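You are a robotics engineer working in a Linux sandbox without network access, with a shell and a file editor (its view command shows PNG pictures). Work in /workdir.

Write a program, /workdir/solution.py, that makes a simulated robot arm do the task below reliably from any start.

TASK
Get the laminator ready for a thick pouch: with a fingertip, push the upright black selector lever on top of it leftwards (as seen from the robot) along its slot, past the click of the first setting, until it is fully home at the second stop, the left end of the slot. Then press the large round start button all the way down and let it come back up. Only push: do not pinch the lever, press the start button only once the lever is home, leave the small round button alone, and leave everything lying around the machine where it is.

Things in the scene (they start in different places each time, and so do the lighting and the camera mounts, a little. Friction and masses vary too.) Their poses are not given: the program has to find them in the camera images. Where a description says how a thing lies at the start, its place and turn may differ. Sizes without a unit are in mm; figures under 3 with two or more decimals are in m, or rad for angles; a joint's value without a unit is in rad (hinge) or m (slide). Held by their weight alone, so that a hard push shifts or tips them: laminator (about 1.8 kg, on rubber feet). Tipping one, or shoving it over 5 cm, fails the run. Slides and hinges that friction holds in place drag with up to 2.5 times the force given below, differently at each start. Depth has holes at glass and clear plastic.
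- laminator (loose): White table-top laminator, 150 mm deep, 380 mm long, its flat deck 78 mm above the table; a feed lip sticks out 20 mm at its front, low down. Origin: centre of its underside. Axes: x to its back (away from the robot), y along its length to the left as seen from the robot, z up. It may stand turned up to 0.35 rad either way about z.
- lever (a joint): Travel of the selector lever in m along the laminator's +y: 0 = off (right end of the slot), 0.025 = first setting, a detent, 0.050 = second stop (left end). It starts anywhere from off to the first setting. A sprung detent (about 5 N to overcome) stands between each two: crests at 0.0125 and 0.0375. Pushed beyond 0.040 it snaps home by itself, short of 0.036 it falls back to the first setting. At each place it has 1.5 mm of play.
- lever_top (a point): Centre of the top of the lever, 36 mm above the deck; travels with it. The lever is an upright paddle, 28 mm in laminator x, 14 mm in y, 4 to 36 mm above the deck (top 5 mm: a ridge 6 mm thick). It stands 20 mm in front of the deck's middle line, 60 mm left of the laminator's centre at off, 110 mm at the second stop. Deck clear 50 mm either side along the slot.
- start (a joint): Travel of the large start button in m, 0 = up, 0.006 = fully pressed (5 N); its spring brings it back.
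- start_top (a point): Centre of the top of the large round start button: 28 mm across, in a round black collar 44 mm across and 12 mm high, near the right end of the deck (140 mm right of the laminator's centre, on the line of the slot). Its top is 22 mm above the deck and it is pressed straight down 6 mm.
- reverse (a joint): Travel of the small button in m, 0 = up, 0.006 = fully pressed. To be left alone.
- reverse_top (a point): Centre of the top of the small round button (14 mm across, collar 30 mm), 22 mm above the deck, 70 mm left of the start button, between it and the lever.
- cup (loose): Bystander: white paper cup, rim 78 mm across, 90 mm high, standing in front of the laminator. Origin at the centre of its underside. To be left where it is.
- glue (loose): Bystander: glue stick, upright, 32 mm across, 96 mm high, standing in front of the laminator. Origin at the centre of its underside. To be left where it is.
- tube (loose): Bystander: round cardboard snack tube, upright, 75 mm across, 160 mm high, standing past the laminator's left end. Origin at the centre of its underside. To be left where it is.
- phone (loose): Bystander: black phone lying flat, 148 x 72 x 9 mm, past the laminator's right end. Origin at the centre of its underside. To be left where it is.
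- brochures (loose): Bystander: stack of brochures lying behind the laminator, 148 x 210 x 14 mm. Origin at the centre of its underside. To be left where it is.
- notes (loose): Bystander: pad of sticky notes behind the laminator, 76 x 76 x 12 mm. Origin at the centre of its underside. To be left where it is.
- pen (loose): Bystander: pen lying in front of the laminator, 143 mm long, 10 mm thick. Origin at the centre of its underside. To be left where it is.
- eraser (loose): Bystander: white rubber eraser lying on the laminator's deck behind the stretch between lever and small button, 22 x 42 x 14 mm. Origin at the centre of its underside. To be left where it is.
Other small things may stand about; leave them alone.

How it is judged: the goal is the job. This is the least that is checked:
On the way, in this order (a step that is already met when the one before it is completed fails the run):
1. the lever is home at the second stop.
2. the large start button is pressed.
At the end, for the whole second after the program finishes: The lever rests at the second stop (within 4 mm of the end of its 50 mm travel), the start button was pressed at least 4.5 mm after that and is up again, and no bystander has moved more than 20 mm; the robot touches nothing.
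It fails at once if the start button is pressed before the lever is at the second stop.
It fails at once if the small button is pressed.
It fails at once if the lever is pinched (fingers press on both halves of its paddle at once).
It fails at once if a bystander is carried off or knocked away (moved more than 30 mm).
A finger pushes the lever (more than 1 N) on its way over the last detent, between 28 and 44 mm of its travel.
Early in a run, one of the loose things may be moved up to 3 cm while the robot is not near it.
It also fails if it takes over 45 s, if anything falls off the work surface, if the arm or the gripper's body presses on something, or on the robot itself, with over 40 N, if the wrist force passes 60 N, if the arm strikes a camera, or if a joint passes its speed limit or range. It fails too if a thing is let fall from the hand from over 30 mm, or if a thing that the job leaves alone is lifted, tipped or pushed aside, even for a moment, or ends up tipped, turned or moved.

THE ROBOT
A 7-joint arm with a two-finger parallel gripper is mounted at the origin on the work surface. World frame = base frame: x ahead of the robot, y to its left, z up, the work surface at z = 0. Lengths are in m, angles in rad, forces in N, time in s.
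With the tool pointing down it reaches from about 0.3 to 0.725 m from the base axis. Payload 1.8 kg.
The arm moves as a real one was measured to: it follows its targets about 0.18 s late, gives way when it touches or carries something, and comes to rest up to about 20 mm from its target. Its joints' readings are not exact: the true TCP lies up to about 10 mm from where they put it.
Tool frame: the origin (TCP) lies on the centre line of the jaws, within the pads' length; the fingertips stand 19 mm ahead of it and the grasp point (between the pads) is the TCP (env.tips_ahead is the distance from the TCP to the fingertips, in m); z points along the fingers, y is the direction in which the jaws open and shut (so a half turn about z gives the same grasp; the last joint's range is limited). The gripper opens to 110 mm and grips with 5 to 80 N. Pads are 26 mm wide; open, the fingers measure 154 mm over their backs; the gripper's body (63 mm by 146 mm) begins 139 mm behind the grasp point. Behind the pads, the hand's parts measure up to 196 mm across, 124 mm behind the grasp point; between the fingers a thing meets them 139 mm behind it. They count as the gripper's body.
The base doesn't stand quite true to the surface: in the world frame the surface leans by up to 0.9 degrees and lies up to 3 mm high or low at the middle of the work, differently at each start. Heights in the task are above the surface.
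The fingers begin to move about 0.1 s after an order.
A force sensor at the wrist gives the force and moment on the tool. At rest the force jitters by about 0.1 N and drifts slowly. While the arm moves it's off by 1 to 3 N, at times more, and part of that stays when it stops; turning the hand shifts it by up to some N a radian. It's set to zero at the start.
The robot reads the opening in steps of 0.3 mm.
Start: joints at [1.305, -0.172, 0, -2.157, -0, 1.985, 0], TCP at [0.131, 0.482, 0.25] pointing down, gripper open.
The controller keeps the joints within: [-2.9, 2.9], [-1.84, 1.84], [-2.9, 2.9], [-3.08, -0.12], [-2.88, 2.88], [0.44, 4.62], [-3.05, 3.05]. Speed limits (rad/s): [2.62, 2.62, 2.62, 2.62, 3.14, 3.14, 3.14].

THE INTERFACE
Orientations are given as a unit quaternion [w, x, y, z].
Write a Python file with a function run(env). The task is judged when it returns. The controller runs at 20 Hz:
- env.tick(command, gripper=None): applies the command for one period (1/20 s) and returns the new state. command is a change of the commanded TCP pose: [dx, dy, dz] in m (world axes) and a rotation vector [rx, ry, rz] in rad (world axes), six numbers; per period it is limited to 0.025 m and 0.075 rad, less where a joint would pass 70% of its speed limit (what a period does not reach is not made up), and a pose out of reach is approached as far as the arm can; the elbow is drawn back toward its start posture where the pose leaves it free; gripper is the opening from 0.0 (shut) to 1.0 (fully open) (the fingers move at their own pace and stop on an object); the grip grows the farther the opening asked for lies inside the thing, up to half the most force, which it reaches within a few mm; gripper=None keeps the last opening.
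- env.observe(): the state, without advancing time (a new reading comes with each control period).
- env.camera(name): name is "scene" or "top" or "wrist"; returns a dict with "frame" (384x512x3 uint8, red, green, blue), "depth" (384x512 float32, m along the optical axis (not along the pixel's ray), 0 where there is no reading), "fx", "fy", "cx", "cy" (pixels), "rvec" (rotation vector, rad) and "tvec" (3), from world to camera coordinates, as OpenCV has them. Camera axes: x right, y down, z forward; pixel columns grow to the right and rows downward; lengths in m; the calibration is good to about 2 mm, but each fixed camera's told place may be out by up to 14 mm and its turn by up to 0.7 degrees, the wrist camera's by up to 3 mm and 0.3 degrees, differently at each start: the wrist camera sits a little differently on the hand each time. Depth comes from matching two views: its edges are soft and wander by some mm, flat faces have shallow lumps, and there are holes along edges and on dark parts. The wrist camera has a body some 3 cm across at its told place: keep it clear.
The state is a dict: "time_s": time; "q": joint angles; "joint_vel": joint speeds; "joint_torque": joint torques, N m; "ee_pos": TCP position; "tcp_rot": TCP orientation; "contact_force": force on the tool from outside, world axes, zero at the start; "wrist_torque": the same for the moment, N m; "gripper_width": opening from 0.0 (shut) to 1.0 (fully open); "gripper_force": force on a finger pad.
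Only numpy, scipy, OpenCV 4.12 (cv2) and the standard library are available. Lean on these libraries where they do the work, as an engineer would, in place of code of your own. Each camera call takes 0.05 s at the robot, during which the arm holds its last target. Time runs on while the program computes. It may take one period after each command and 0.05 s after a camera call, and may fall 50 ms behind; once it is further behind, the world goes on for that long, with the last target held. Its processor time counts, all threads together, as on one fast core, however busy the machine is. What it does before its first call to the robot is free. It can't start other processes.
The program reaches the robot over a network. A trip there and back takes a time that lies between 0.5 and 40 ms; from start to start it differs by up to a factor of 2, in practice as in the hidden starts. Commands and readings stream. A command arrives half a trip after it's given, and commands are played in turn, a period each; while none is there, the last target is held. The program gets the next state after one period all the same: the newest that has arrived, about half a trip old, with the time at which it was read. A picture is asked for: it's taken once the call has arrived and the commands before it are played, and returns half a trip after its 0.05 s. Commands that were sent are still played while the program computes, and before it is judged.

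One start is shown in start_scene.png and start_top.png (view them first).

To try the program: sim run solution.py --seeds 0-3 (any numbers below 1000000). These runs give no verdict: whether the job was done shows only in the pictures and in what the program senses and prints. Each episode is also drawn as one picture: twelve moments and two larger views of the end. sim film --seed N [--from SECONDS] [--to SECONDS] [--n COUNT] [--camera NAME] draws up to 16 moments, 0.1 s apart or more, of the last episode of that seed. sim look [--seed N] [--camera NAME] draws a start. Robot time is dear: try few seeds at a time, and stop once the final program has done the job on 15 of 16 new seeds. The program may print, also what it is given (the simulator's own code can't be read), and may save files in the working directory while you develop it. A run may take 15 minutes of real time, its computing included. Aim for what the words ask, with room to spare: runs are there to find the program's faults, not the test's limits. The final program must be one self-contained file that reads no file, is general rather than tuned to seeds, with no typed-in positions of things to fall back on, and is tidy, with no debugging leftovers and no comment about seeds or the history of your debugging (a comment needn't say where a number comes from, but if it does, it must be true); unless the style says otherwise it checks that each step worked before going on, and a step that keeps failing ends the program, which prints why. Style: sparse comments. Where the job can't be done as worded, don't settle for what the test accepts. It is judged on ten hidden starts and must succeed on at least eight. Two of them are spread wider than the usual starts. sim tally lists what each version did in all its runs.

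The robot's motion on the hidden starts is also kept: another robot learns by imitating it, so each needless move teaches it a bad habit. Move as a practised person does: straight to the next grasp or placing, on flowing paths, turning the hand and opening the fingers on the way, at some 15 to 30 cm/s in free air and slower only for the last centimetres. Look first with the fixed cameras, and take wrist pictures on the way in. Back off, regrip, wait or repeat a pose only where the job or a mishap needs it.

View /workdir/start_scene.png

View /workdir/start_top.png

```bash
cd /workdir; ls -la; sim --help; sim run --help; sim look --help; python3 -V; nproc
```

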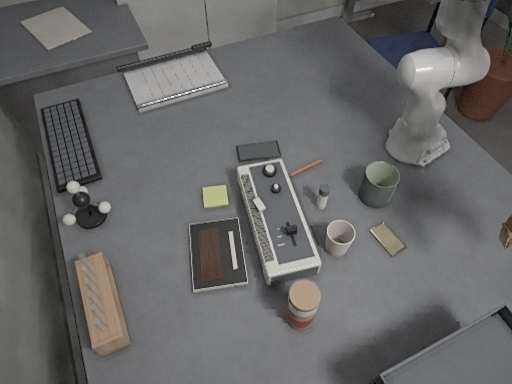

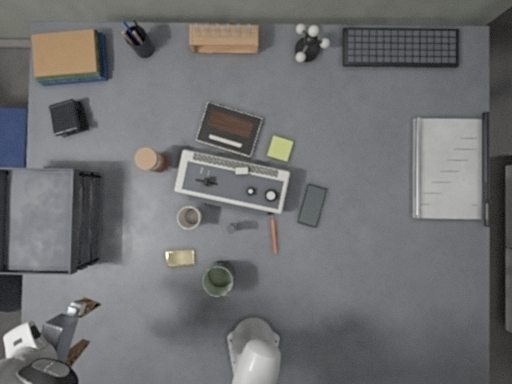

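```text
total 512
drwxr-xr-x  3 agent agent   4096 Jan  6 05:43 .
drwxr-xr-x 23 root  root    4096 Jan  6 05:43 ..
drwxr-xr-x  2 agent agent   4096 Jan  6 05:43 pics
-rw-r--r--  1 agent agent 255066 Jan  1  1970 start_scene.png
-rw-r--r--  1 agent agent 252859 Jan  1  1970 start_top.png
usage: sim [-h] {run,look,film,tally} ...

positional arguments:
  {run,look,film,tally}

options:
  -h, --help            show this help message and exit
usage: sim run [-h] [--seeds SEEDS] [--film] program

positional arguments:
  program

options:
  -h, --help     show this help message and exit
  --seeds SEEDS
  --film
usage: sim look [-h] [--seed SEED] [--camera CAMERA]

options:
  -h, --help       show this help message and exit
  --seed SEED
  --camera CAMERA
Python 3.13.15
4
```

```bash
cd /workdir; mkdir -p data; cat > cap.py <<'E'
import pickle,time,numpy as np
def run(env):
    d={n:env.camera(n) for n in ("scene","top","wrist")}
    d['s']=env.observe()
    print(d['s'],env.tips_ahead,[a for a in dir(env) if a[0]!='_'])
    for n in ("scene","top","wrist"): print(n,{k:v for k,v in d[n].items() if k not in('frame','depth')})
    pickle.dump(d,open('data/c_%d.pk'%time.time_ns(),'wb'))
E
time sim run cap.py --seeds 0-5; ls data pics
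```

```text
seed 0: ran (1.5 s)
  peaks (forces smoothed over 0.04 s; joint_speed as a share of its limit): {'wrist_N': 0.04, 'joint_speed': 0.0}
  printed:
    {'time_s': 0.1917, 'q': array([ 1.30499886e+00, -1.67137835e-01, -7.24713156e-05, -2.15643022e+00,
           -6.75692560e-06,  1.98545180e+00, -4.00071991e-06]), 'joint_vel': array([-0.00407639,  0.00210657, -0.00101887,  0.00094793,  0.00049677,
           -0.00021624,  0.00038734]), 'joint_torque': array([ -0.11607994, -28.15503518,  -0.26250124,  25.34769498,
             0.71751599,   2.72771308,  -0.07160332]), 'ee_pos': array([0.13134919, 0.48233864, 0.24801357]), 'tcp_rot': array([ 0.00116356,  0.79458687,  0.60714744, -0.00152763]), 'contact_force': array([0.01328754, 0.01966724, 0.01074492]), 'wrist_torque': array([-0.0103783 , -0.00557449,  0.00929471]), 'gripper_force': 0.0, 'gripper_width': 0.9998552036199095} 0.019 ['Unreachable', 'camera', 'observe', 'tick', 'tips_ahead']
    scene {'fx': 383.9315882464409, 'fy': 383.9315882464409, 'cx': 261.623401068969, 'cy': 189.86973792292554, 'rvec': array([ 0.67291189,  2.77425065, -0.8645962 ]), 'tvec': array([ 0.46740797, -0.16925883,  1.36860689])}
    top {'fx': 344.00168026157434, 'fy': 344.00168026157434, 'cx': 251.13397271294843, 'cy': 186.24392058421267, 'rvec': array([ 2.17170465, -2.20068819,  0.06209531]), 'tvec': array([0.01787102, 0.57322212, 1.20305964])}
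    wrist {'fx': 279.55791280032435, 'fy': 279.55791280032435, 'cx': 256.49997249476075, 'cy': 193.41079417693518, 'rvec': array([-2.88538517,  0.38525843,  0.04602684]), 'tvec': array([0.00932118, 0.45561348, 0.57160463])}
seed 1: ran (1.52 s)
  peaks (forces smoothed over 0.04 s; joint_speed as a share of its limit): {'wrist_N': 0.03, 'joint_speed': 0.0}
  printed:
    {'time_s': 0.2167, 'q': array([ 1.30499950e+00, -1.67101183e-01, -1.50988269e-05, -2.15642389e+00,
           -8.58977307e-06,  1.98546762e+00, -5.23473520e-08]), 'joint_vel': array([-1.26836478e-03,  1.81692727e-03, -2.05494965e-03, -1.26195587e-05,
            3.78882313e-04, -1.23201282e-03,  2.45058977e-03]), 'joint_torque': array([ -0.38186146, -27.83613421,  -0.63367157,  25.4578722 ,
             0.66183759,   2.75690599,  -0.05915335]), 'ee_pos': array([0.13132407, 0.48235035, 0.24799961]), 'tcp_rot': array([ 0.00117247,  0.79457047,  0.60716889, -0.00152995]), 'contact_force': array([-0.0078756 ,  0.03492639,  0.00447341]), 'wrist_torque': array([-0.0061754 , -0.00759386,  0.00077368]), 'gripper_force': 0.0, 'gripper_width': 0.9998552036199095} 0.019 ['Unreachable', 'camera', 'observe', 'tick', 'tips_ahead']
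    scene {'fx': 383.9315882464409, 'fy': 383.9315882464409, 'cx': 261.623401068969, 'cy': 189.86973792292554, 'rvec': array([ 0.70118042,  2.75631707, -0.87459734]), 'tvec': array([ 0.47014465, -0.19796524,  1.32851606])}
    top {'fx': 344.00168026157434, 'fy': 344.00168026157434, 'cx': 251.13397271294843, 'cy': 186.24392058421267, 'rvec': array([ 2.16515397, -2.20924631,  0.06115811]), 'tvec': array([0.04557947, 0.55944491, 1.21751264])}
    wrist {'fx': 279.55791280032435, 'fy': 279.55791280032435, 'cx': 256.49997249476075, 'cy': 193.41079417693518, 'rvec': array([-2.88537227,  0.38517451,  0.04600073]), 'tvec': array([0.00931045, 0.45561282, 0.57159469])}
seed 2: ran (1.5 s)
  peaks (forces smoothed over 0.04 s; joint_speed as a share of its limit): {'wrist_N': 0.04, 'joint_speed': 0.0}
  printed:
    {'time_s': 0.1917, 'q': array([ 1.30500240e+00, -1.67149372e-01, -8.49599969e-05, -2.15642692e+00,
           -4.91612805e-06,  1.98545200e+00, -1.94744220e-06]), 'joint_vel': array([-0.00143779,  0.00260771,  0.00272875, -0.0001887 ,  0.00130034,
            0.00310994, -0.00091299]), 'joint_torque': array([ 2.07155529e-02, -2.82122399e+01, -1.95188493e-01,  2.54357106e+01,
            7.44986346e-01,  2.64732824e+00, -5.36027993e-02]), 'ee_pos': array([0.1313534 , 0.48233998, 0.24802092]), 'tcp_rot': array([ 0.00115749,  0.79459039,  0.60714286, -0.0015228 ]), 'contact_force': array([ 0.11968378, -0.0295165 , -0.08893855]), 'wrist_torque': array([ 0.00064668, -0.00954709, -0.00740195]), 'gripper_force': 0.0, 'gripper_width': 0.9998552036199095} 0.019 ['Unreachable', 'camera', 'observe', 'tick', 'tips_ahead']
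    scene {'fx': 383.9315882464409, 'fy': 383.9315882464409, 'cx': 261.623401068969, 'cy': 189.86973792292554, 'rvec': array([ 0.71195257,  2.77395171, -0.89217927]), 'tvec': array([ 0.48476596, -0.19456842,  1.35549568])}
    top {'fx': 344.00168026157434, 'fy': 344.00168026157434, 'cx': 251.13397271294843, 'cy': 186.24392058421267, 'rvec': array([ 2.20404747, -2.17393022,  0.09665333]), 'tvec': array([0.00371217, 0.57772437, 1.22274681])}
    wrist {'fx': 279.55791280032435, 'fy': 279.55791280032435, 'cx': 256.49997249476075, 'cy': 193.41079417693518, 'rvec': array([-2.88538677,  0.38528194,  0.04603414]), 'tvec': array([0.00931161, 0.45562124, 0.57160003])}
seed 3: ran (1.52 s)
  peaks (forces smoothed over 0.04 s; joint_speed as a share of its limit): {'wrist_N': 0.05, 'joint_speed': 0.0}
  printed:
    {'time_s': 0.2083, 'q': array([ 1.30500159e+00, -1.67137448e-01, -1.85483677e-04, -2.15643179e+00,
            3.70393383e-06,  1.98545466e+00,  1.45583828e-06]), 'joint_vel': array([-0.00128854,  0.00254538,  0.00148851, -0.00067438, -0.00117111,
           -0.0004283 , -0.00125455]), 'joint_torque': array([  0.41792479, -28.1516639 ,   0.23926581,  25.424034  ,
             0.72725266,   2.6783333 ,  -0.04609407]), 'ee_pos': array([0.13139746, 0.48232577, 0.24801289]), 'tcp_rot': array([ 0.00115194,  0.7946228 ,  0.60710042, -0.00153594]), 'contact_force': array([-0.09900364, -0.01335519,  0.09839169]), 'wrist_torque': array([-0.00152352, -0.00297725,  0.0042759 ]), 'gripper_force': 0.0, 'gripper_width': 0.9998552036199095} 0.019 ['Unreachable', 'camera', 'observe', 'tick', 'tips_ahead']
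    scene {'fx': 383.9315882464409, 'fy': 383.9315882464409, 'cx': 261.623401068969, 'cy': 189.86973792292554, 'rvec': array([ 0.71020839,  2.78586196, -0.8938141 ]), 'tvec': array([ 0.49400009, -0.19013375,  1.34298244])}
    top {'fx': 344.00168026157434, 'fy': 344.00168026157434, 'cx': 251.13397271294843, 'cy': 186.24392058421267, 'rvec': array([ 2.21514633, -2.16350716,  0.04907524]), 'tvec': array([0.01774799, 0.54814509, 1.23115088])}
    wrist {'fx': 279.55791280032435, 'fy': 279.55791280032435, 'cx': 256.49997249476075, 'cy': 193.41079417693518, 'rvec': array([-2.88536641,  0.3854177 ,  0.04608084]), 'tvec': array([0.00932804, 0.4556136 , 0.5716021 ])}
seed 4: ran (1.52 s)
  peaks (forces smoothed over 0.04 s; joint_speed as a share of its limit): {'wrist_N': 0.04, 'joint_speed': 0.0}
  printed:
    {'time_s': 0.2083, 'q': array([ 1.30499967e+00, -1.67096904e-01, -3.26048571e-05, -2.15642351e+00,
           -8.62217682e-06,  1.98547059e+00, -3.00246836e-07]), 'joint_vel': array([ 5.13228334e-05, -3.46016169e-04,  7.93608470e-04, -2.36226561e-03,
            2.98889328e-04,  1.31749210e-03, -8.84960410e-05]), 'joint_torque': array([ -0.18059587, -27.70578154,  -0.35763105,  25.52524801,
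             0.73139305,   2.78673716,  -0.04819443]), 'ee_pos': array([0.13133229, 0.48234891, 0.2479979 ]), 'tcp_rot': array([ 0.00117159,  0.79457558,  0.6071622 , -0.0015312 ]), 'contact_force': array([0.04629638, 0.04431977, 0.00137231]), 'wrist_torque': array([-0.00241035, -0.01159843,  0.00339262]), 'gripper_force': 0.0, 'gripper_width': 0.9998552036199095} 0.019 ['Unreachable', 'camera', 'observe', 'tick', 'tips_ahead']
    scene {'fx': 383.9315882464409, 'fy': 383.9315882464409, 'cx': 261.623401068969, 'cy': 189.86973792292554, 'rvec': array([ 0.72786334,  2.73257997, -0.91409573]), 'tvec': array([ 0.44517816, -0.18063135,  1.38743827])}
    top {'fx': 344.00168026157434, 'fy': 344.00168026157434, 'cx': 251.13397271294843, 'cy': 186.24392058421267, 'rvec': array([ 2.18645602, -2.17304874,  0.05958904]), 'tvec': array([0.02997722, 0.56715232, 1.21631338])}
    wrist {'fx': 279.55791280032435, 'fy': 279.55791280032435, 'cx': 256.49997249476075, 'cy': 193.41079417693518, 'rvec': array([-2.88536804,  0.38520075,  0.04601073]), 'tvec': array([0.00931347, 0.45561067, 0.57159335])}
seed 5: ran (1.51 s)
  peaks (forces smoothed over 0.04 s; joint_speed as a share of its limit): {'wrist_N': 0.04, 'joint_speed': 0.0}
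  printed:
    {'time_s': 0.2, 'q': array([ 1.30499908e+00, -1.67151919e-01, -6.49554255e-05, -2.15642801e+00,
           -4.33968404e-06,  1.98545256e+00,  3.78653274e-06]), 'joint_vel': array([-1.44219873e-03,  9.08939008e-05, -3.19359024e-04,  2.75156500e-03,
           -1.29392066e-03, -9.15491099e-04,  8.93510953e-04]), 'joint_torque': array([-7.39087596e-02, -2.82590342e+01, -3.26912893e-01,  2.53867941e+01,
            7.72632255e-01,  2.72282427e+00, -8.00037507e-03]), 'ee_pos': array([0.13134561, 0.48234205, 0.24802172]), 'tcp_rot': array([ 0.00115801,  0.79458723,  0.607147  , -0.00152114]), 'contact_force': array([-0.01596556, -0.08287275,  0.11356048]), 'wrist_torque': array([-0.00342779,  0.00195695,  0.00287548]), 'gripper_force': 0.0, 'gripper_width': 0.9998552036199095} 0.019 ['Unreachable', 'camera', 'observe', 'tick', 'tips_ahead']
    scene {'fx': 383.9315882464409, 'fy': 383.9315882464409, 'cx': 261.623401068969, 'cy': 189.86973792292554, 'rvec': array([ 0.61295951,  2.78870668, -0.88182689]), 'tvec': array([ 0.51463981, -0.14357097,  1.34215046])}
    top {'fx': 344.00168026157434, 'fy': 344.00168026157434, 'cx': 251.13397271294843, 'cy': 186.24392058421267, 'rvec': array([ 2.16997255, -2.21698705,  0.07178443]), 'tvec': array([0.02465176, 0.55588042, 1.20715357])}
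    wrist {'fx': 279.55791280032435, 'fy': 279.55791280032435, 'cx': 256.49997249476075, 'cy': 193.41079417693518, 'rvec': array([-2.88539301,  0.38524887,  0.04602265]), 'tvec': array([0.00931203, 0.45562094, 0.57160381])}
6 run
data:
c_1799214204842319105.pk
c_1799214204975709765.pk
c_1799214204986326476.pk
c_1799214205204865587.pk
c_1799214208057377798.pk
c_1799214208140601971.pk

pics:

real	0m7.360s
user	0m0.019s
sys	0m0.007s
```

```bash
cd /workdir; cat > v.py <<'E'
import pickle,glob,cv2,numpy as np
from scipy.spatial.transform import Rotation as R
D=[pickle.load(open(f,'rb')) for f in sorted(glob.glob('data/c_*'))]
def cloud(c):
    v,u=np.mgrid[:384,:512];z=c['depth']
    P=np.stack([(u-c['cx'])/c['fx']*z,(v-c['cy'])/c['fy']*z,z],-1)
    return (P-c['tvec'])@R.from_rotvec(c['rvec']).as_matrix()
rows=[]
for d in D:
    c=d['top'];P=cloud(c)
    h=cv2.applyColorMap(np.clip((P[...,2]+.02)/.16*255,0,255).astype('u1'),cv2.COLORMAP_TURBO);h[c['depth']==0]=0
    rows.append(np.hstack([cv2.resize(x[90:290,130:380],None,fx=2,fy=2,interpolation=cv2.INTER_CUBIC) for x in(c['frame'][...,::-1],h)]))
cv2.imwrite('a.png',np.hstack([np.vstack(rows[:3]),np.vstack(rows[3:])]))
d=D[0];c=d['wrist'];Rc=R.from_rotvec(c['rvec']).as_matrix();q=d['s']['tcp_rot'];Rt=R.from_quat(np.roll(q,-1)).as_matrix()
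print(Rt,Rt.T@(-Rc.T@c['tvec']-d['s']['ee_pos']),Rt.T@Rc.T)
for n in('top','scene'):
  c=d[n];print(-R.from_rotvec(c['rvec']).as_matrix().T@c['tvec'])
c=d['wrist']
h=cv2.applyColorMap(np.clip(c['depth']/.5*255,0,255).astype('u1'),cv2.COLORMAP_TURBO)
cv2.imwrite('b.png',cv2.resize(np.hstack([c['frame'][...,::-1],h]),None,fx=1.5,fy=1.5))
E
python3 v.py
```

View /workdir/a.png

View /workdir/b.png

```text
[[ 2.62853442e-01  9.64835210e-01 -1.04231051e-03]
 [ 9.64828132e-01 -2.62855506e-01 -3.69565135e-03]
 [-3.83967160e-03 -3.42358291e-05 -9.99992628e-01]] [ 0.07432069 -0.00917143 -0.20358794] [[ 3.14693252e-04 -9.73995885e-01 -2.26565482e-01]
 [ 9.99999696e-01  4.68087018e-04 -6.23315040e-04]
 [ 7.13158644e-04 -2.26565217e-01  9.73995736e-01]]
[0.48033895 0.01831819 1.25914632]
[0.85980438 0.59516573 0.99513966]
```

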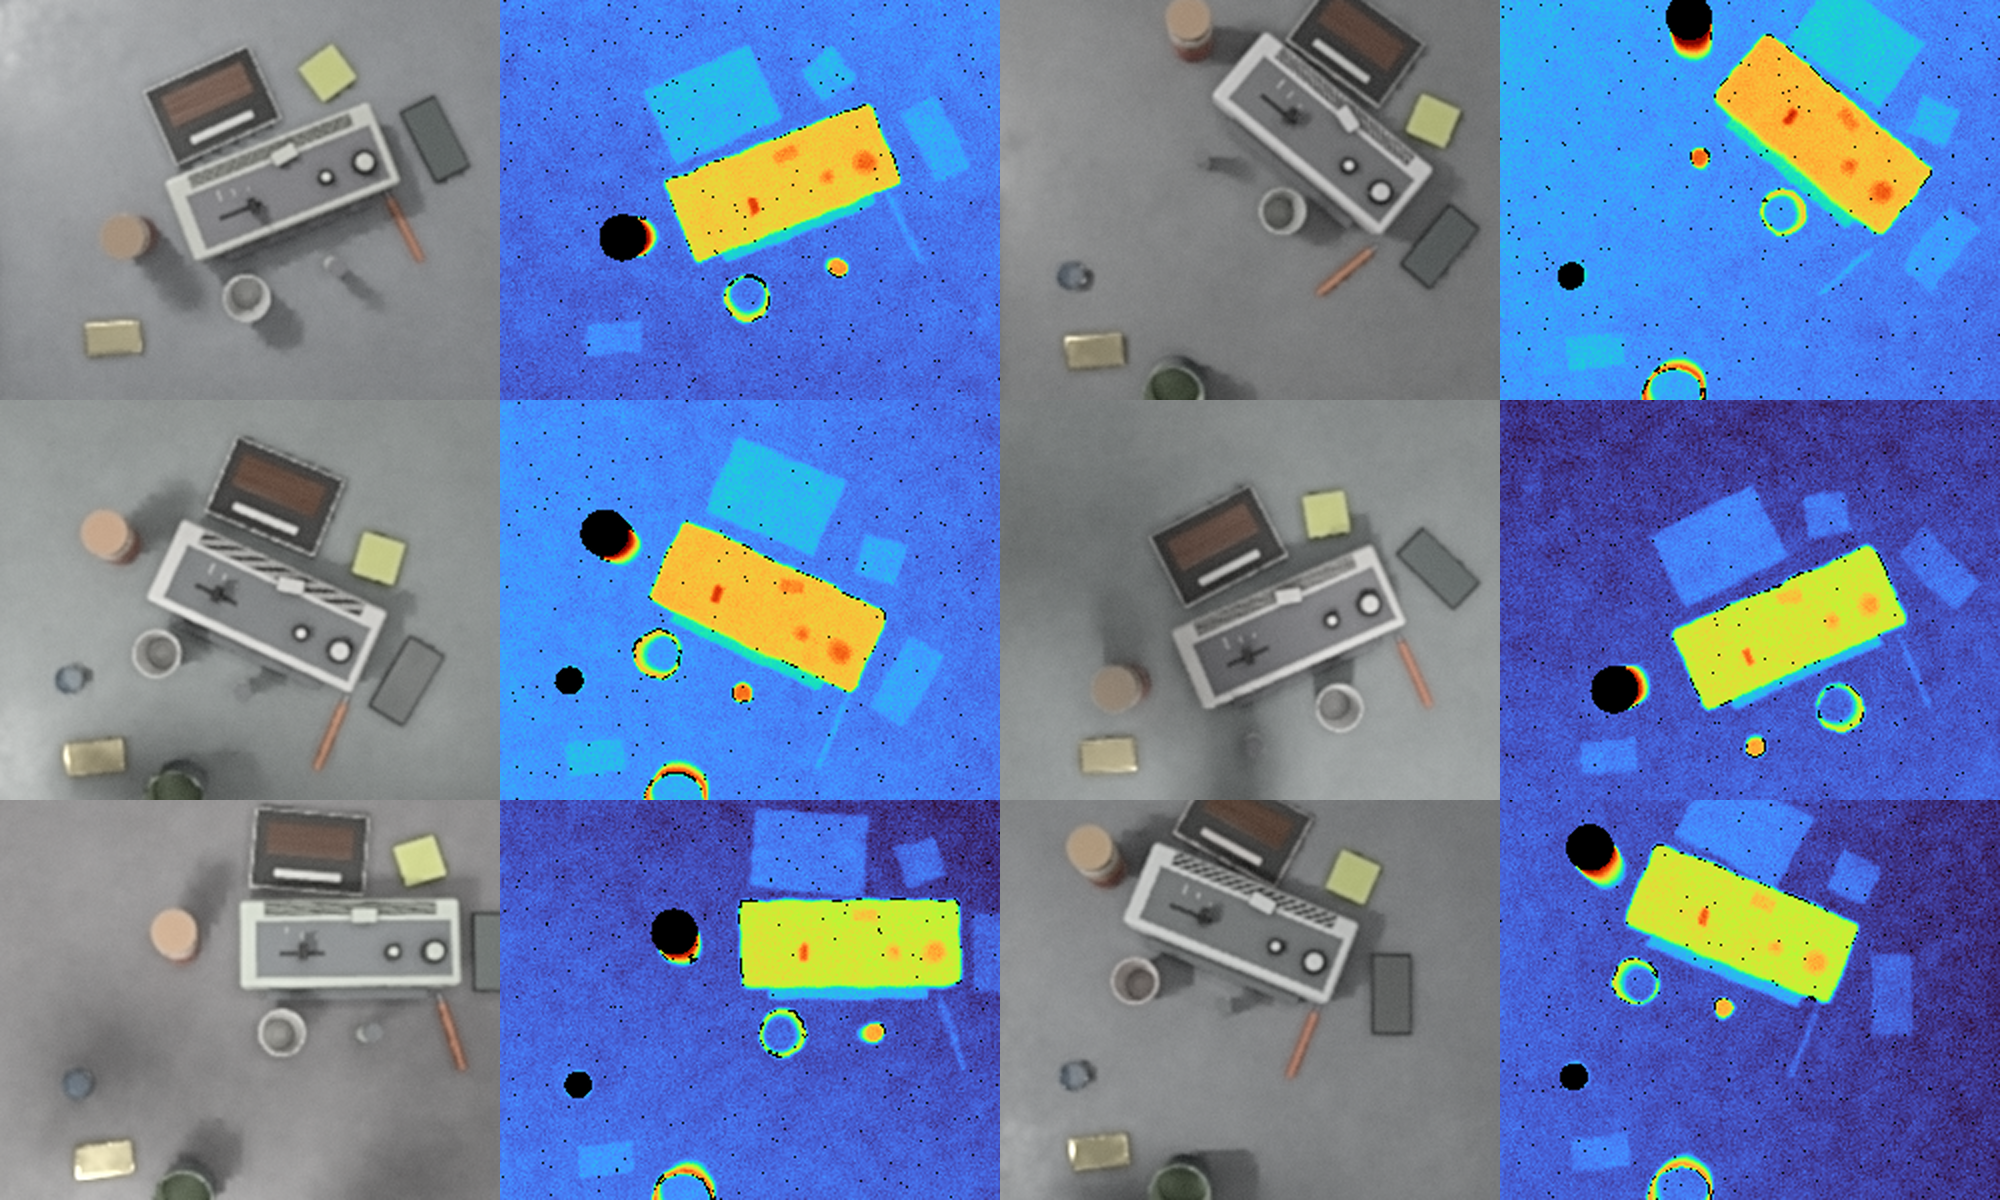

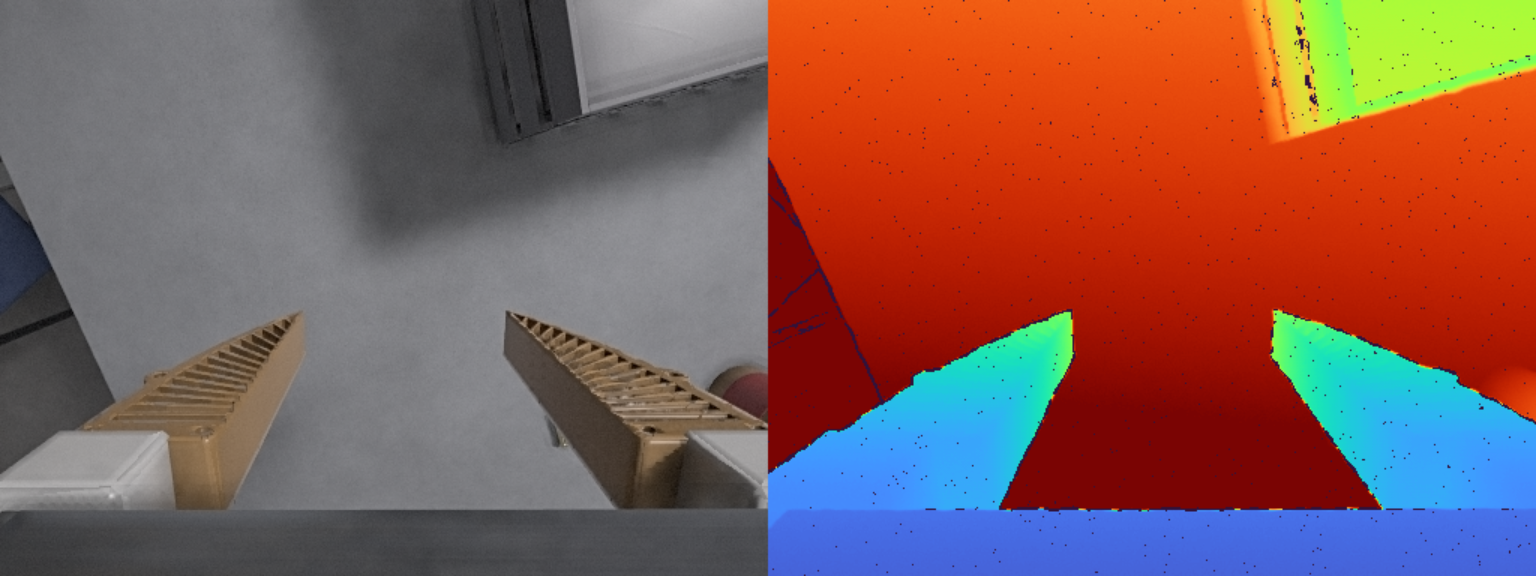

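```bash
cd /workdir; cat > cap2.py <<'E'
import pickle,time,numpy as np,cv2
from scipy.spatial.transform import Rotation as R
def cloud(c):
    v,u=np.mgrid[:384,:512];z=c['depth']
    P=np.stack([(u-c['cx'])/c['fx']*z,(v-c['cy'])/c['fy']*z,z],-1)
    return (P-c['tvec'])@R.from_rotvec(c['rvec']).as_matrix()
def run(env):
    top=env.camera('top');P=cloud(top)
    m=((P[...,2]>.055)&(P[...,2]<.13)&(abs(P[...,1])<.35)&(P[...,0]>.3)&(P[...,0]<.8)).astype('u1')
    n,l,st,_=cv2.connectedComponentsWithStats(m);k=1+np.argmax(st[1:,4]);p=P[l==k][:,:2]
    c=p.mean(0);e=np.linalg.svd(p-c,full_matrices=False)[2][1];e*=np.sign(e[0]);yaw=np.arctan2(e[1],e[0]);ey=np.array([-e[1],e[0]])
    s=env.observe();cur=s['ee_pos'].copy();cy=1.305;log=[];pics=[]
    def go(p,y,T,every=0):
        nonlocal cur,cy
        N=int(T*20);a=cur.copy();b=cy
        for i in range(1,N+1):
            t=i/N;u=t*t*(3-2*t);n=a+(p-a)*u;ny=b+(y-b)*u
            s=env.tick(np.r_[n-cur,0,0,ny-cy],0.);cur=n;cy=ny;log.append((cur,cy,s))
            if every and i%every==0: pics.append((env.camera('wrist'),env.observe(),len(log)))
    L=lambda x,y,z:np.r_[c+e*x+ey*y,z]
    go(L(-.03,.03,.25),yaw,2.4,8);go(L(-.02,.03,.15),yaw,1,5);go(cur,yaw,1,10)
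    go(L(-.02,.08,.17),yaw,1);go(cur,yaw,.6,12)
    go(L(-.02,-.14,.16),yaw,1.2,8);go(cur,yaw,1,20)
    pickle.dump((top,log,pics),open('data/m_%d.pk'%time.time_ns(),'wb'))
E
sim run cap2.py --seeds 0-1
cat > v2.py <<'E'
import pickle,glob,cv2,numpy as np
from scipy.spatial.transform import Rotation as R
np.set_printoptions(precision=1,suppress=True,linewidth=160)
for f in sorted(glob.glob('data/m_*')):
    top,log,pics=pickle.load(open(f,'rb'))
    for i,(c,y,s) in enumerate(log):
        if i%4==0:
            Rt=R.from_quat(np.roll(s['tcp_rot'],-1));Rd=R.from_euler('z',y)*R.from_euler('x',np.pi)
            print(i,'%.2f'%s['time_s'],c*1e3,(s['ee_pos']-c)*1e3,np.degrees((Rt*Rd.inv()).as_rotvec()),s['contact_force'],'%.2f'%s['gripper_width'])
ims=[p[0]['frame'][...,::-1] for p in pics][1:17]
ims+=[ims[0]*0]*(16-len(ims))
cv2.imwrite('a.png',np.vstack([np.hstack(ims[i:i+4]) for i in range(0,16,4)]))
E
python3 v2.py
```

View /workdir/a.png

```text
seed 0: ran (10.77 s, 0.06 s of it while the program computed)
  peaks (forces smoothed over 0.04 s; joint_speed as a share of its limit): {'wrist_N': 2.45, 'joint_speed': 0.24}
seed 1: ran (10.92 s)
  peaks (forces smoothed over 0.04 s; joint_speed as a share of its limit): {'wrist_N': 3.73, 'joint_speed': 0.31}
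seed 0 drawn, picture: /workdir/pics/film_8_0.png
seed 1 drawn, picture: /workdir/pics/film_8_1.png
2 run
0 0.11 [131.9 481.7 248. ] [-0.5  0.6 -0. ] [-0.2  0.1  0.1] [-0.  0. -0.] 1.00
4 0.31 [143.5 468.  248.1] [-11.4  14.1  -0.1] [-0.2  0.1  2.9] [-0.9  0.1  0.5] 0.65
8 0.57 [168.4 438.7 248.2] [-16.8  29.   -4.1] [-0.6  0.5  5.3] [-0.8  1.5 -1.8] 0.01
12 0.78 [203.8 397.  248.4] [-29.8  48.4  -4.4] [-0.6  0.8  9.2] [-1.6  1.1  0.9] 0.01
16 1.04 [246.9 346.3 248.6] [-21.4  44.7  -3.3] [-0.4  0.6  8.2] [ 3.5 -0.3  0.4] 0.01
20 1.24 [294.8 289.9 248.8] [-35.2  59.9  -2. ] [ 0.1  0.4 12.1] [ 1.   0.4 -0.2] 0.01
24 1.51 [344.8 230.9 249.1] [-22.9  44.9  -2.3] [0.2 0.1 9.5] [ 6.7 -3.2 -0.8] 0.01
28 1.71 [394.2 172.8 249.3] [-37.4  55.2  -2.7] [ 0.5  0.1 12.6] [ 5.2 -2.4 -0.8] 0.01
32 1.98 [440.  118.9 249.5] [-35.4  33.7  -2.4] [0.9 0.1 8.9] [ 6.2 -7.8  0. ] 0.01
36 2.17 [479.6  72.3 249.7] [-44.2  38.1  -1.1] [ 0.8  0.  10.5] [ 3.7 -5.8 -0. ] 0.01
40 2.44 [510.1  36.4 249.9] [-29.8  18.   -0.2] [-0.1 -0.1  6.5] [ 6.2 -7.5 -1.2] 0.01
44 2.64 [528.7  14.4 250. ] [-25.1  14.   -2.4] [-0.4  0.1  5.9] [ 5.6 -8.5 -0.5] 0.01
48 2.91 [533.3   9.1 249.3] [-7.4 -2.7 -2.6] [-0.5 -0.   2.1] [  6.2 -10.   -0.3] 0.01
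52 3.11 [534.6   8.4 234.4] [-4.7 -5.7 10.1] [-0.6  0.1  1.3] [ 5.6 -8.5 -0.4] 0.01
56 3.38 [537.1   7.2 207.5] [-5.3 -2.9 26.8] [-0.7  0.6  1.1] [ 4.5 -9.5  0.4] 0.01
60 3.64 [539.7   6.  178.2] [-3.9 -3.2 25.5] [-0.9  0.6  0.5] [ 4.2 -9.4 -1.7] 0.01
64 3.91 [541.7   5.  156.1] [-3.2 -3.3 15.8] [-1.1  0.7 -0.1] [ 5.5 -9.  -1.3] 0.01
68 4.17 [542.2   4.7 150. ] [-2.4 -3.9  2.6] [-1.2  0.9 -0.4] [ 5.  -9.5 -0.6] 0.01
72 4.38 [542.2   4.7 150. ] [-2.3 -4.2 -0.8] [-1.2  1.  -0.5] [ 4.9 -9.  -0.3] 0.01
76 4.58 [542.2   4.7 150. ] [-2.1 -4.  -0.9] [-1.1  1.  -0.5] [ 5.  -9.2 -0.5] 0.01
80 4.84 [542.2   4.7 150. ] [-2.1 -3.8 -1.1] [-1.1  1.  -0.5] [ 5.  -9.2 -0.4] 0.01
84 5.04 [542.2   4.7 150. ] [-2.1 -3.6 -1.2] [-1.   1.  -0.5] [ 4.9 -9.4 -0.5] 0.01
88 5.31 [542.4   5.1 150.1] [-2.2 -3.6 -1.5] [-1.   1.  -0.5] [ 4.9 -9.4 -0.4] 0.01
92 5.51 [545.6  11.8 153.1] [-5.5 -9.7 -4.5] [-0.9  1.  -0.4] [ 4.8 -9.9 -0.3] 0.01
96 5.71 [551.5  23.9 158.5] [-10.6 -16.   -9.3] [-0.9  0.9  0.2] [  5.3 -10.5  -0.2] 0.01
100 5.91 [557.9  37.1 164.4] [-10.6 -17.   -9.2] [-0.7  0.1  1. ] [ 5.3 -9.9  0.2] 0.01
104 6.11 [562.7  47.  168.8] [ -6.3 -13.3  -6.2] [-0.6 -0.9  1.2] [ 5.2 -8.4  0.1] 0.01
108 6.31 [564.   49.8 170. ] [-1.9 -6.2 -3.5] [-0.6 -1.1  1.2] [ 4.6 -9.   0.1] 0.01
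112 6.51 [564.   49.8 170. ] [ 0.5 -2.9 -2.9] [-0.6 -1.   1.3] [ 4.7 -8.9  0.2] 0.01
116 6.71 [564.   49.8 170. ] [ 0.8 -3.8 -3.5] [-0.6 -1.   1.2] [ 5.2 -8.7  0.2] 0.01
120 6.97 [563.5  48.8 169.9] [ 1.3 -3.  -3.4] [-0.6 -1.   1.2] [ 4.8 -8.7  0.1] 0.01
124 7.17 [553.3  27.6 168.9] [11.4 16.8 -2.4] [-0.6 -0.9  1. ] [ 4.7 -7.7  0.4] 0.01
128 7.44 [533.7 -12.9 166.8] [25.2 29.2 -4.3] [-0.6 -0.3 -0.3] [ 4.7 -7.6 -0.9] 0.01
132 7.64 [510.2 -61.6 164.4] [33.4 43.3 -4.6] [-0.5  0.5 -0.7] [ 5.1 -8.8 -0.7] 0.01
136 7.91 [ 487.9 -107.6  162.1] [21.9 26.6 -3.2] [ 0.   1.4 -0.8] [ 4.4 -8.3  1. ] 0.01
140 8.11 [ 472.4 -139.8  160.4] [17.7 25.1 -1.2] [ 0.3  1.3 -1. ] [ 4.7 -9.3  0.7] 0.01
144 8.38 [ 468.3 -148.3  160. ] [ 3.9  2.3 -2.8] [ 0.4  1.3 -1. ] [  4.  -11.3  -0.3] 0.01
148 8.57 [ 468.3 -148.3  160. ] [ 1.2 -1.4 -3.1] [ 0.5  1.3 -1.1] [ 5.  -9.3 -0.5] 0.01
152 8.78 [ 468.3 -148.3  160. ] [ 1.9  0.7 -3.1] [ 0.4  1.3 -0.8] [ 5.6 -9.1 -0.4] 0.01
156 8.97 [ 468.3 -148.3  160. ] [ 1.9  0.8 -3. ] [ 0.4  1.3 -0.8] [ 5.  -9.5 -0. ] 0.01
160 9.18 [ 468.3 -148.3  160. ] [ 1.7  0.2 -3. ] [ 0.3  1.3 -0.8] [ 4.8 -9.4 -0.2] 0.01
0 0.12 [131.9 481.6 248. ] [-0.6  0.8 -0. ] [-0.2  0.1  0.1] [ 0.1  0.  -0. ] 1.00
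4 0.32 [145.8 464.  248.1] [-13.7  18.   -0.2] [-0.2  0.1  2.2] [-0.6  0.6  0.6] 0.68
8 0.59 [175.5 426.6 248.2] [-20.4  36.3  -4.7] [-0.7  0.6  3.7] [ 0.   1.  -0.5] 0.01
12 0.79 [217.6 373.4 248.4] [-36.4  61.6  -4.2] [-0.6  0.7  6.6] [-1.6  1.3  0. ] 0.01
16 1.07 [268.9 308.6 248.6] [-23.4  55.1  -3. ] [-0.4  0.2  5.5] [-1.5 -1.5  0.1] 0.01
20 1.27 [326.  236.6 248.8] [-43.2  75.8  -1.7] [0.1 0.1 8.2] [-2.3  1.5  0.4] 0.01
24 1.55 [385.5 161.3 249.1] [-28.3  49.9  -2.6] [ 0.1 -0.2  5.3] [-0.6 -1.3  0.4] 0.01
28 1.75 [444.3  87.1 249.3] [-56.5  67.8  -4.8] [0.6 0.2 8.2] [-4.8  0.8 -1.4] 0.01
32 2.03 [498.9  18.2 249.5] [-46.   40.2   1.5] [ 0.8 -0.3  5.2] [-2.8 -1.7  0.3] 0.01
36 2.23 [546.  -41.3 249.7] [-58.   51.2   0.5] [ 0.4 -0.   6.8] [-2.6  1.  -1.1] 0.01
40 2.52 [582.3 -87.1 249.9] [-33.4  28.5   1.8] [ 0.6 -0.9  3.1] [-4.4 -1.   2.6] 0.01
44 2.72 [ 604.5 -115.2  250. ] [-26.4  23.   -3.1] [-0.3 -1.1  2.8] [-5.  -0.5  0. ] 0.01
48 2.99 [ 609.9 -122.   249.3] [-5.8 -1.1 -3. ] [-0.8 -0.8 -0.1] [-5.7 -0.7 -0.1] 0.01
52 3.19 [ 611.4 -122.   234.4] [-1.7 -5.6  9.2] [-1.1 -0.6 -0.5] [-5.   0.1 -0.1] 0.01
56 3.47 [ 614.1 -122.   207.5] [-5.2 -1.7 25.2] [-0.8  0.4 -0.1] [-5.6  0.5  1. ] 0.01
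60 3.74 [ 617.  -122.1  178.2] [-5.7 -2.8 26. ] [-0.9  0.9 -0.2] [-4.7  0.6 -0.2] 0.01
64 4.03 [ 619.3 -122.1  156.1] [-4.4 -2.9 14.6] [-1.   1.  -0.2] [-6.6  0.9 -1.3] 0.01
68 4.31 [ 619.9 -122.1  150. ] [-3.2 -2.7  1.9] [-0.9  1.1 -0.2] [-4.8  0.5 -0.6] 0.01
72 4.51 [ 619.9 -122.1  150. ] [-2.8 -2.2 -1.2] [-0.7  1.1 -0.2] [-5.6  0.2 -0.1] 0.01
76 4.71 [ 619.9 -122.1  150. ] [-2.1 -0.9 -2.4] [-0.3  1.  -0.2] [-5.5 -0.1 -0.2] 0.01
80 4.99 [ 619.9 -122.1  150. ] [-1.5  0.6 -3.8] [ 0.2  1.  -0.2] [-5.7 -0.1  0.4] 0.01
84 5.19 [ 619.9 -122.1  150. ] [-1.2  1.3 -4.5] [ 0.4  0.9 -0. ] [-5.5  0.3  0.7] 0.01
88 5.47 [ 619.9 -121.8  150.1] [-1.1  0.8 -5.8] [0.4 1.  0.3] [-5.6  0.3  0.5] 0.01
92 5.67 [ 620.  -114.3  153.1] [-1.2 -6.3 -9.2] [0.5 1.  0.4] [-5.7 -0.2  0.2] 0.01
96 5.87 [ 620.2 -100.9  158.5] [  0.1 -13.7 -13. ] [0.5 0.9 0.7] [-5.5 -0.4 -0.3] 0.01
100 6.07 [620.4 -86.2 164.4] [  3.7 -14.8 -13.5] [0.4 0.4 0.8] [-4.7 -0.5  0.9] 0.01
104 6.27 [620.6 -75.2 168.8] [  7.5 -11.  -11.4] [ 0.4 -0.2  0.8] [-5.8  0.5  0.5] 0.01
108 6.47 [620.7 -72.1 170. ] [10.1 -3.3 -7.7] [ 0.4 -0.6  0.8] [-5.4  0.4 -0.4] 0.01
112 6.67 [620.7 -72.1 170. ] [11.   0.6 -6. ] [ 0.3 -0.7  0.9] [-5.2  0.4  0.2] 0.01
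116 6.87 [620.7 -72.1 170. ] [10.9  0.1 -6.1] [ 0.3 -0.7  0.9] [-5.   0.6 -0. ] 0.01
120 7.14 [620.7 -73.2 169.9] [10.7  0.6 -6.3] [ 0.3 -0.7  0.8] [-5.1  0.4  0.1] 0.01
124 7.34 [620.3 -96.8 168.9] [10.9 22.7 -5.3] [ 0.3 -0.7  0.8] [-5.8  1.   0.1] 0.01
128 7.62 [ 619.5 -141.7  166.8] [ 6.8 34.5 -3.3] [ 0.1 -0.6 -0.5] [-6.3  0.  -1. ] 0.01
132 7.82 [ 618.7 -195.8  164.4] [ 1.  52.  -0.7] [-0.  -0.7 -0.8] [-7.2  1.6  1.8] 0.01
136 8.10 [ 617.9 -246.9  162.1] [-3.9 29.7  0.9] [-0.8 -0.7 -0.6] [-6.8 -0.5  0.9] 0.01
140 8.30 [ 617.3 -282.6  160.4] [-5.2 28.3 -0.9] [-1.1 -0.5 -0.7] [-6.5  1.4  0.8] 0.01
144 8.58 [ 617.1 -292.1  160. ] [-4.5 -0.  -2.6] [-1.2 -0.3 -0.7] [-5.6 -0.1 -0.4] 0.01
148 8.78 [ 617.1 -292.1  160. ] [-3.2 -6.1 -4. ] [-1.3 -0.3 -0.7] [-5.4  0.3 -0.3] 0.01
152 8.98 [ 617.1 -292.1  160. ] [-0.9 -2.1 -3.7] [-1.1 -0.3 -0.4] [-5.8  0.5 -0.1] 0.01
156 9.18 [ 617.1 -292.1  160. ] [ 0.  -0.7 -3.6] [-0.9 -0.4 -0.3] [-5.4  0.1  0.1] 0.01
160 9.38 [ 617.1 -292.1  160. ] [ 0.1 -0.7 -3.8] [-0.7 -0.5 -0.4] [-5.9  0.1  0. ] 0.01
```

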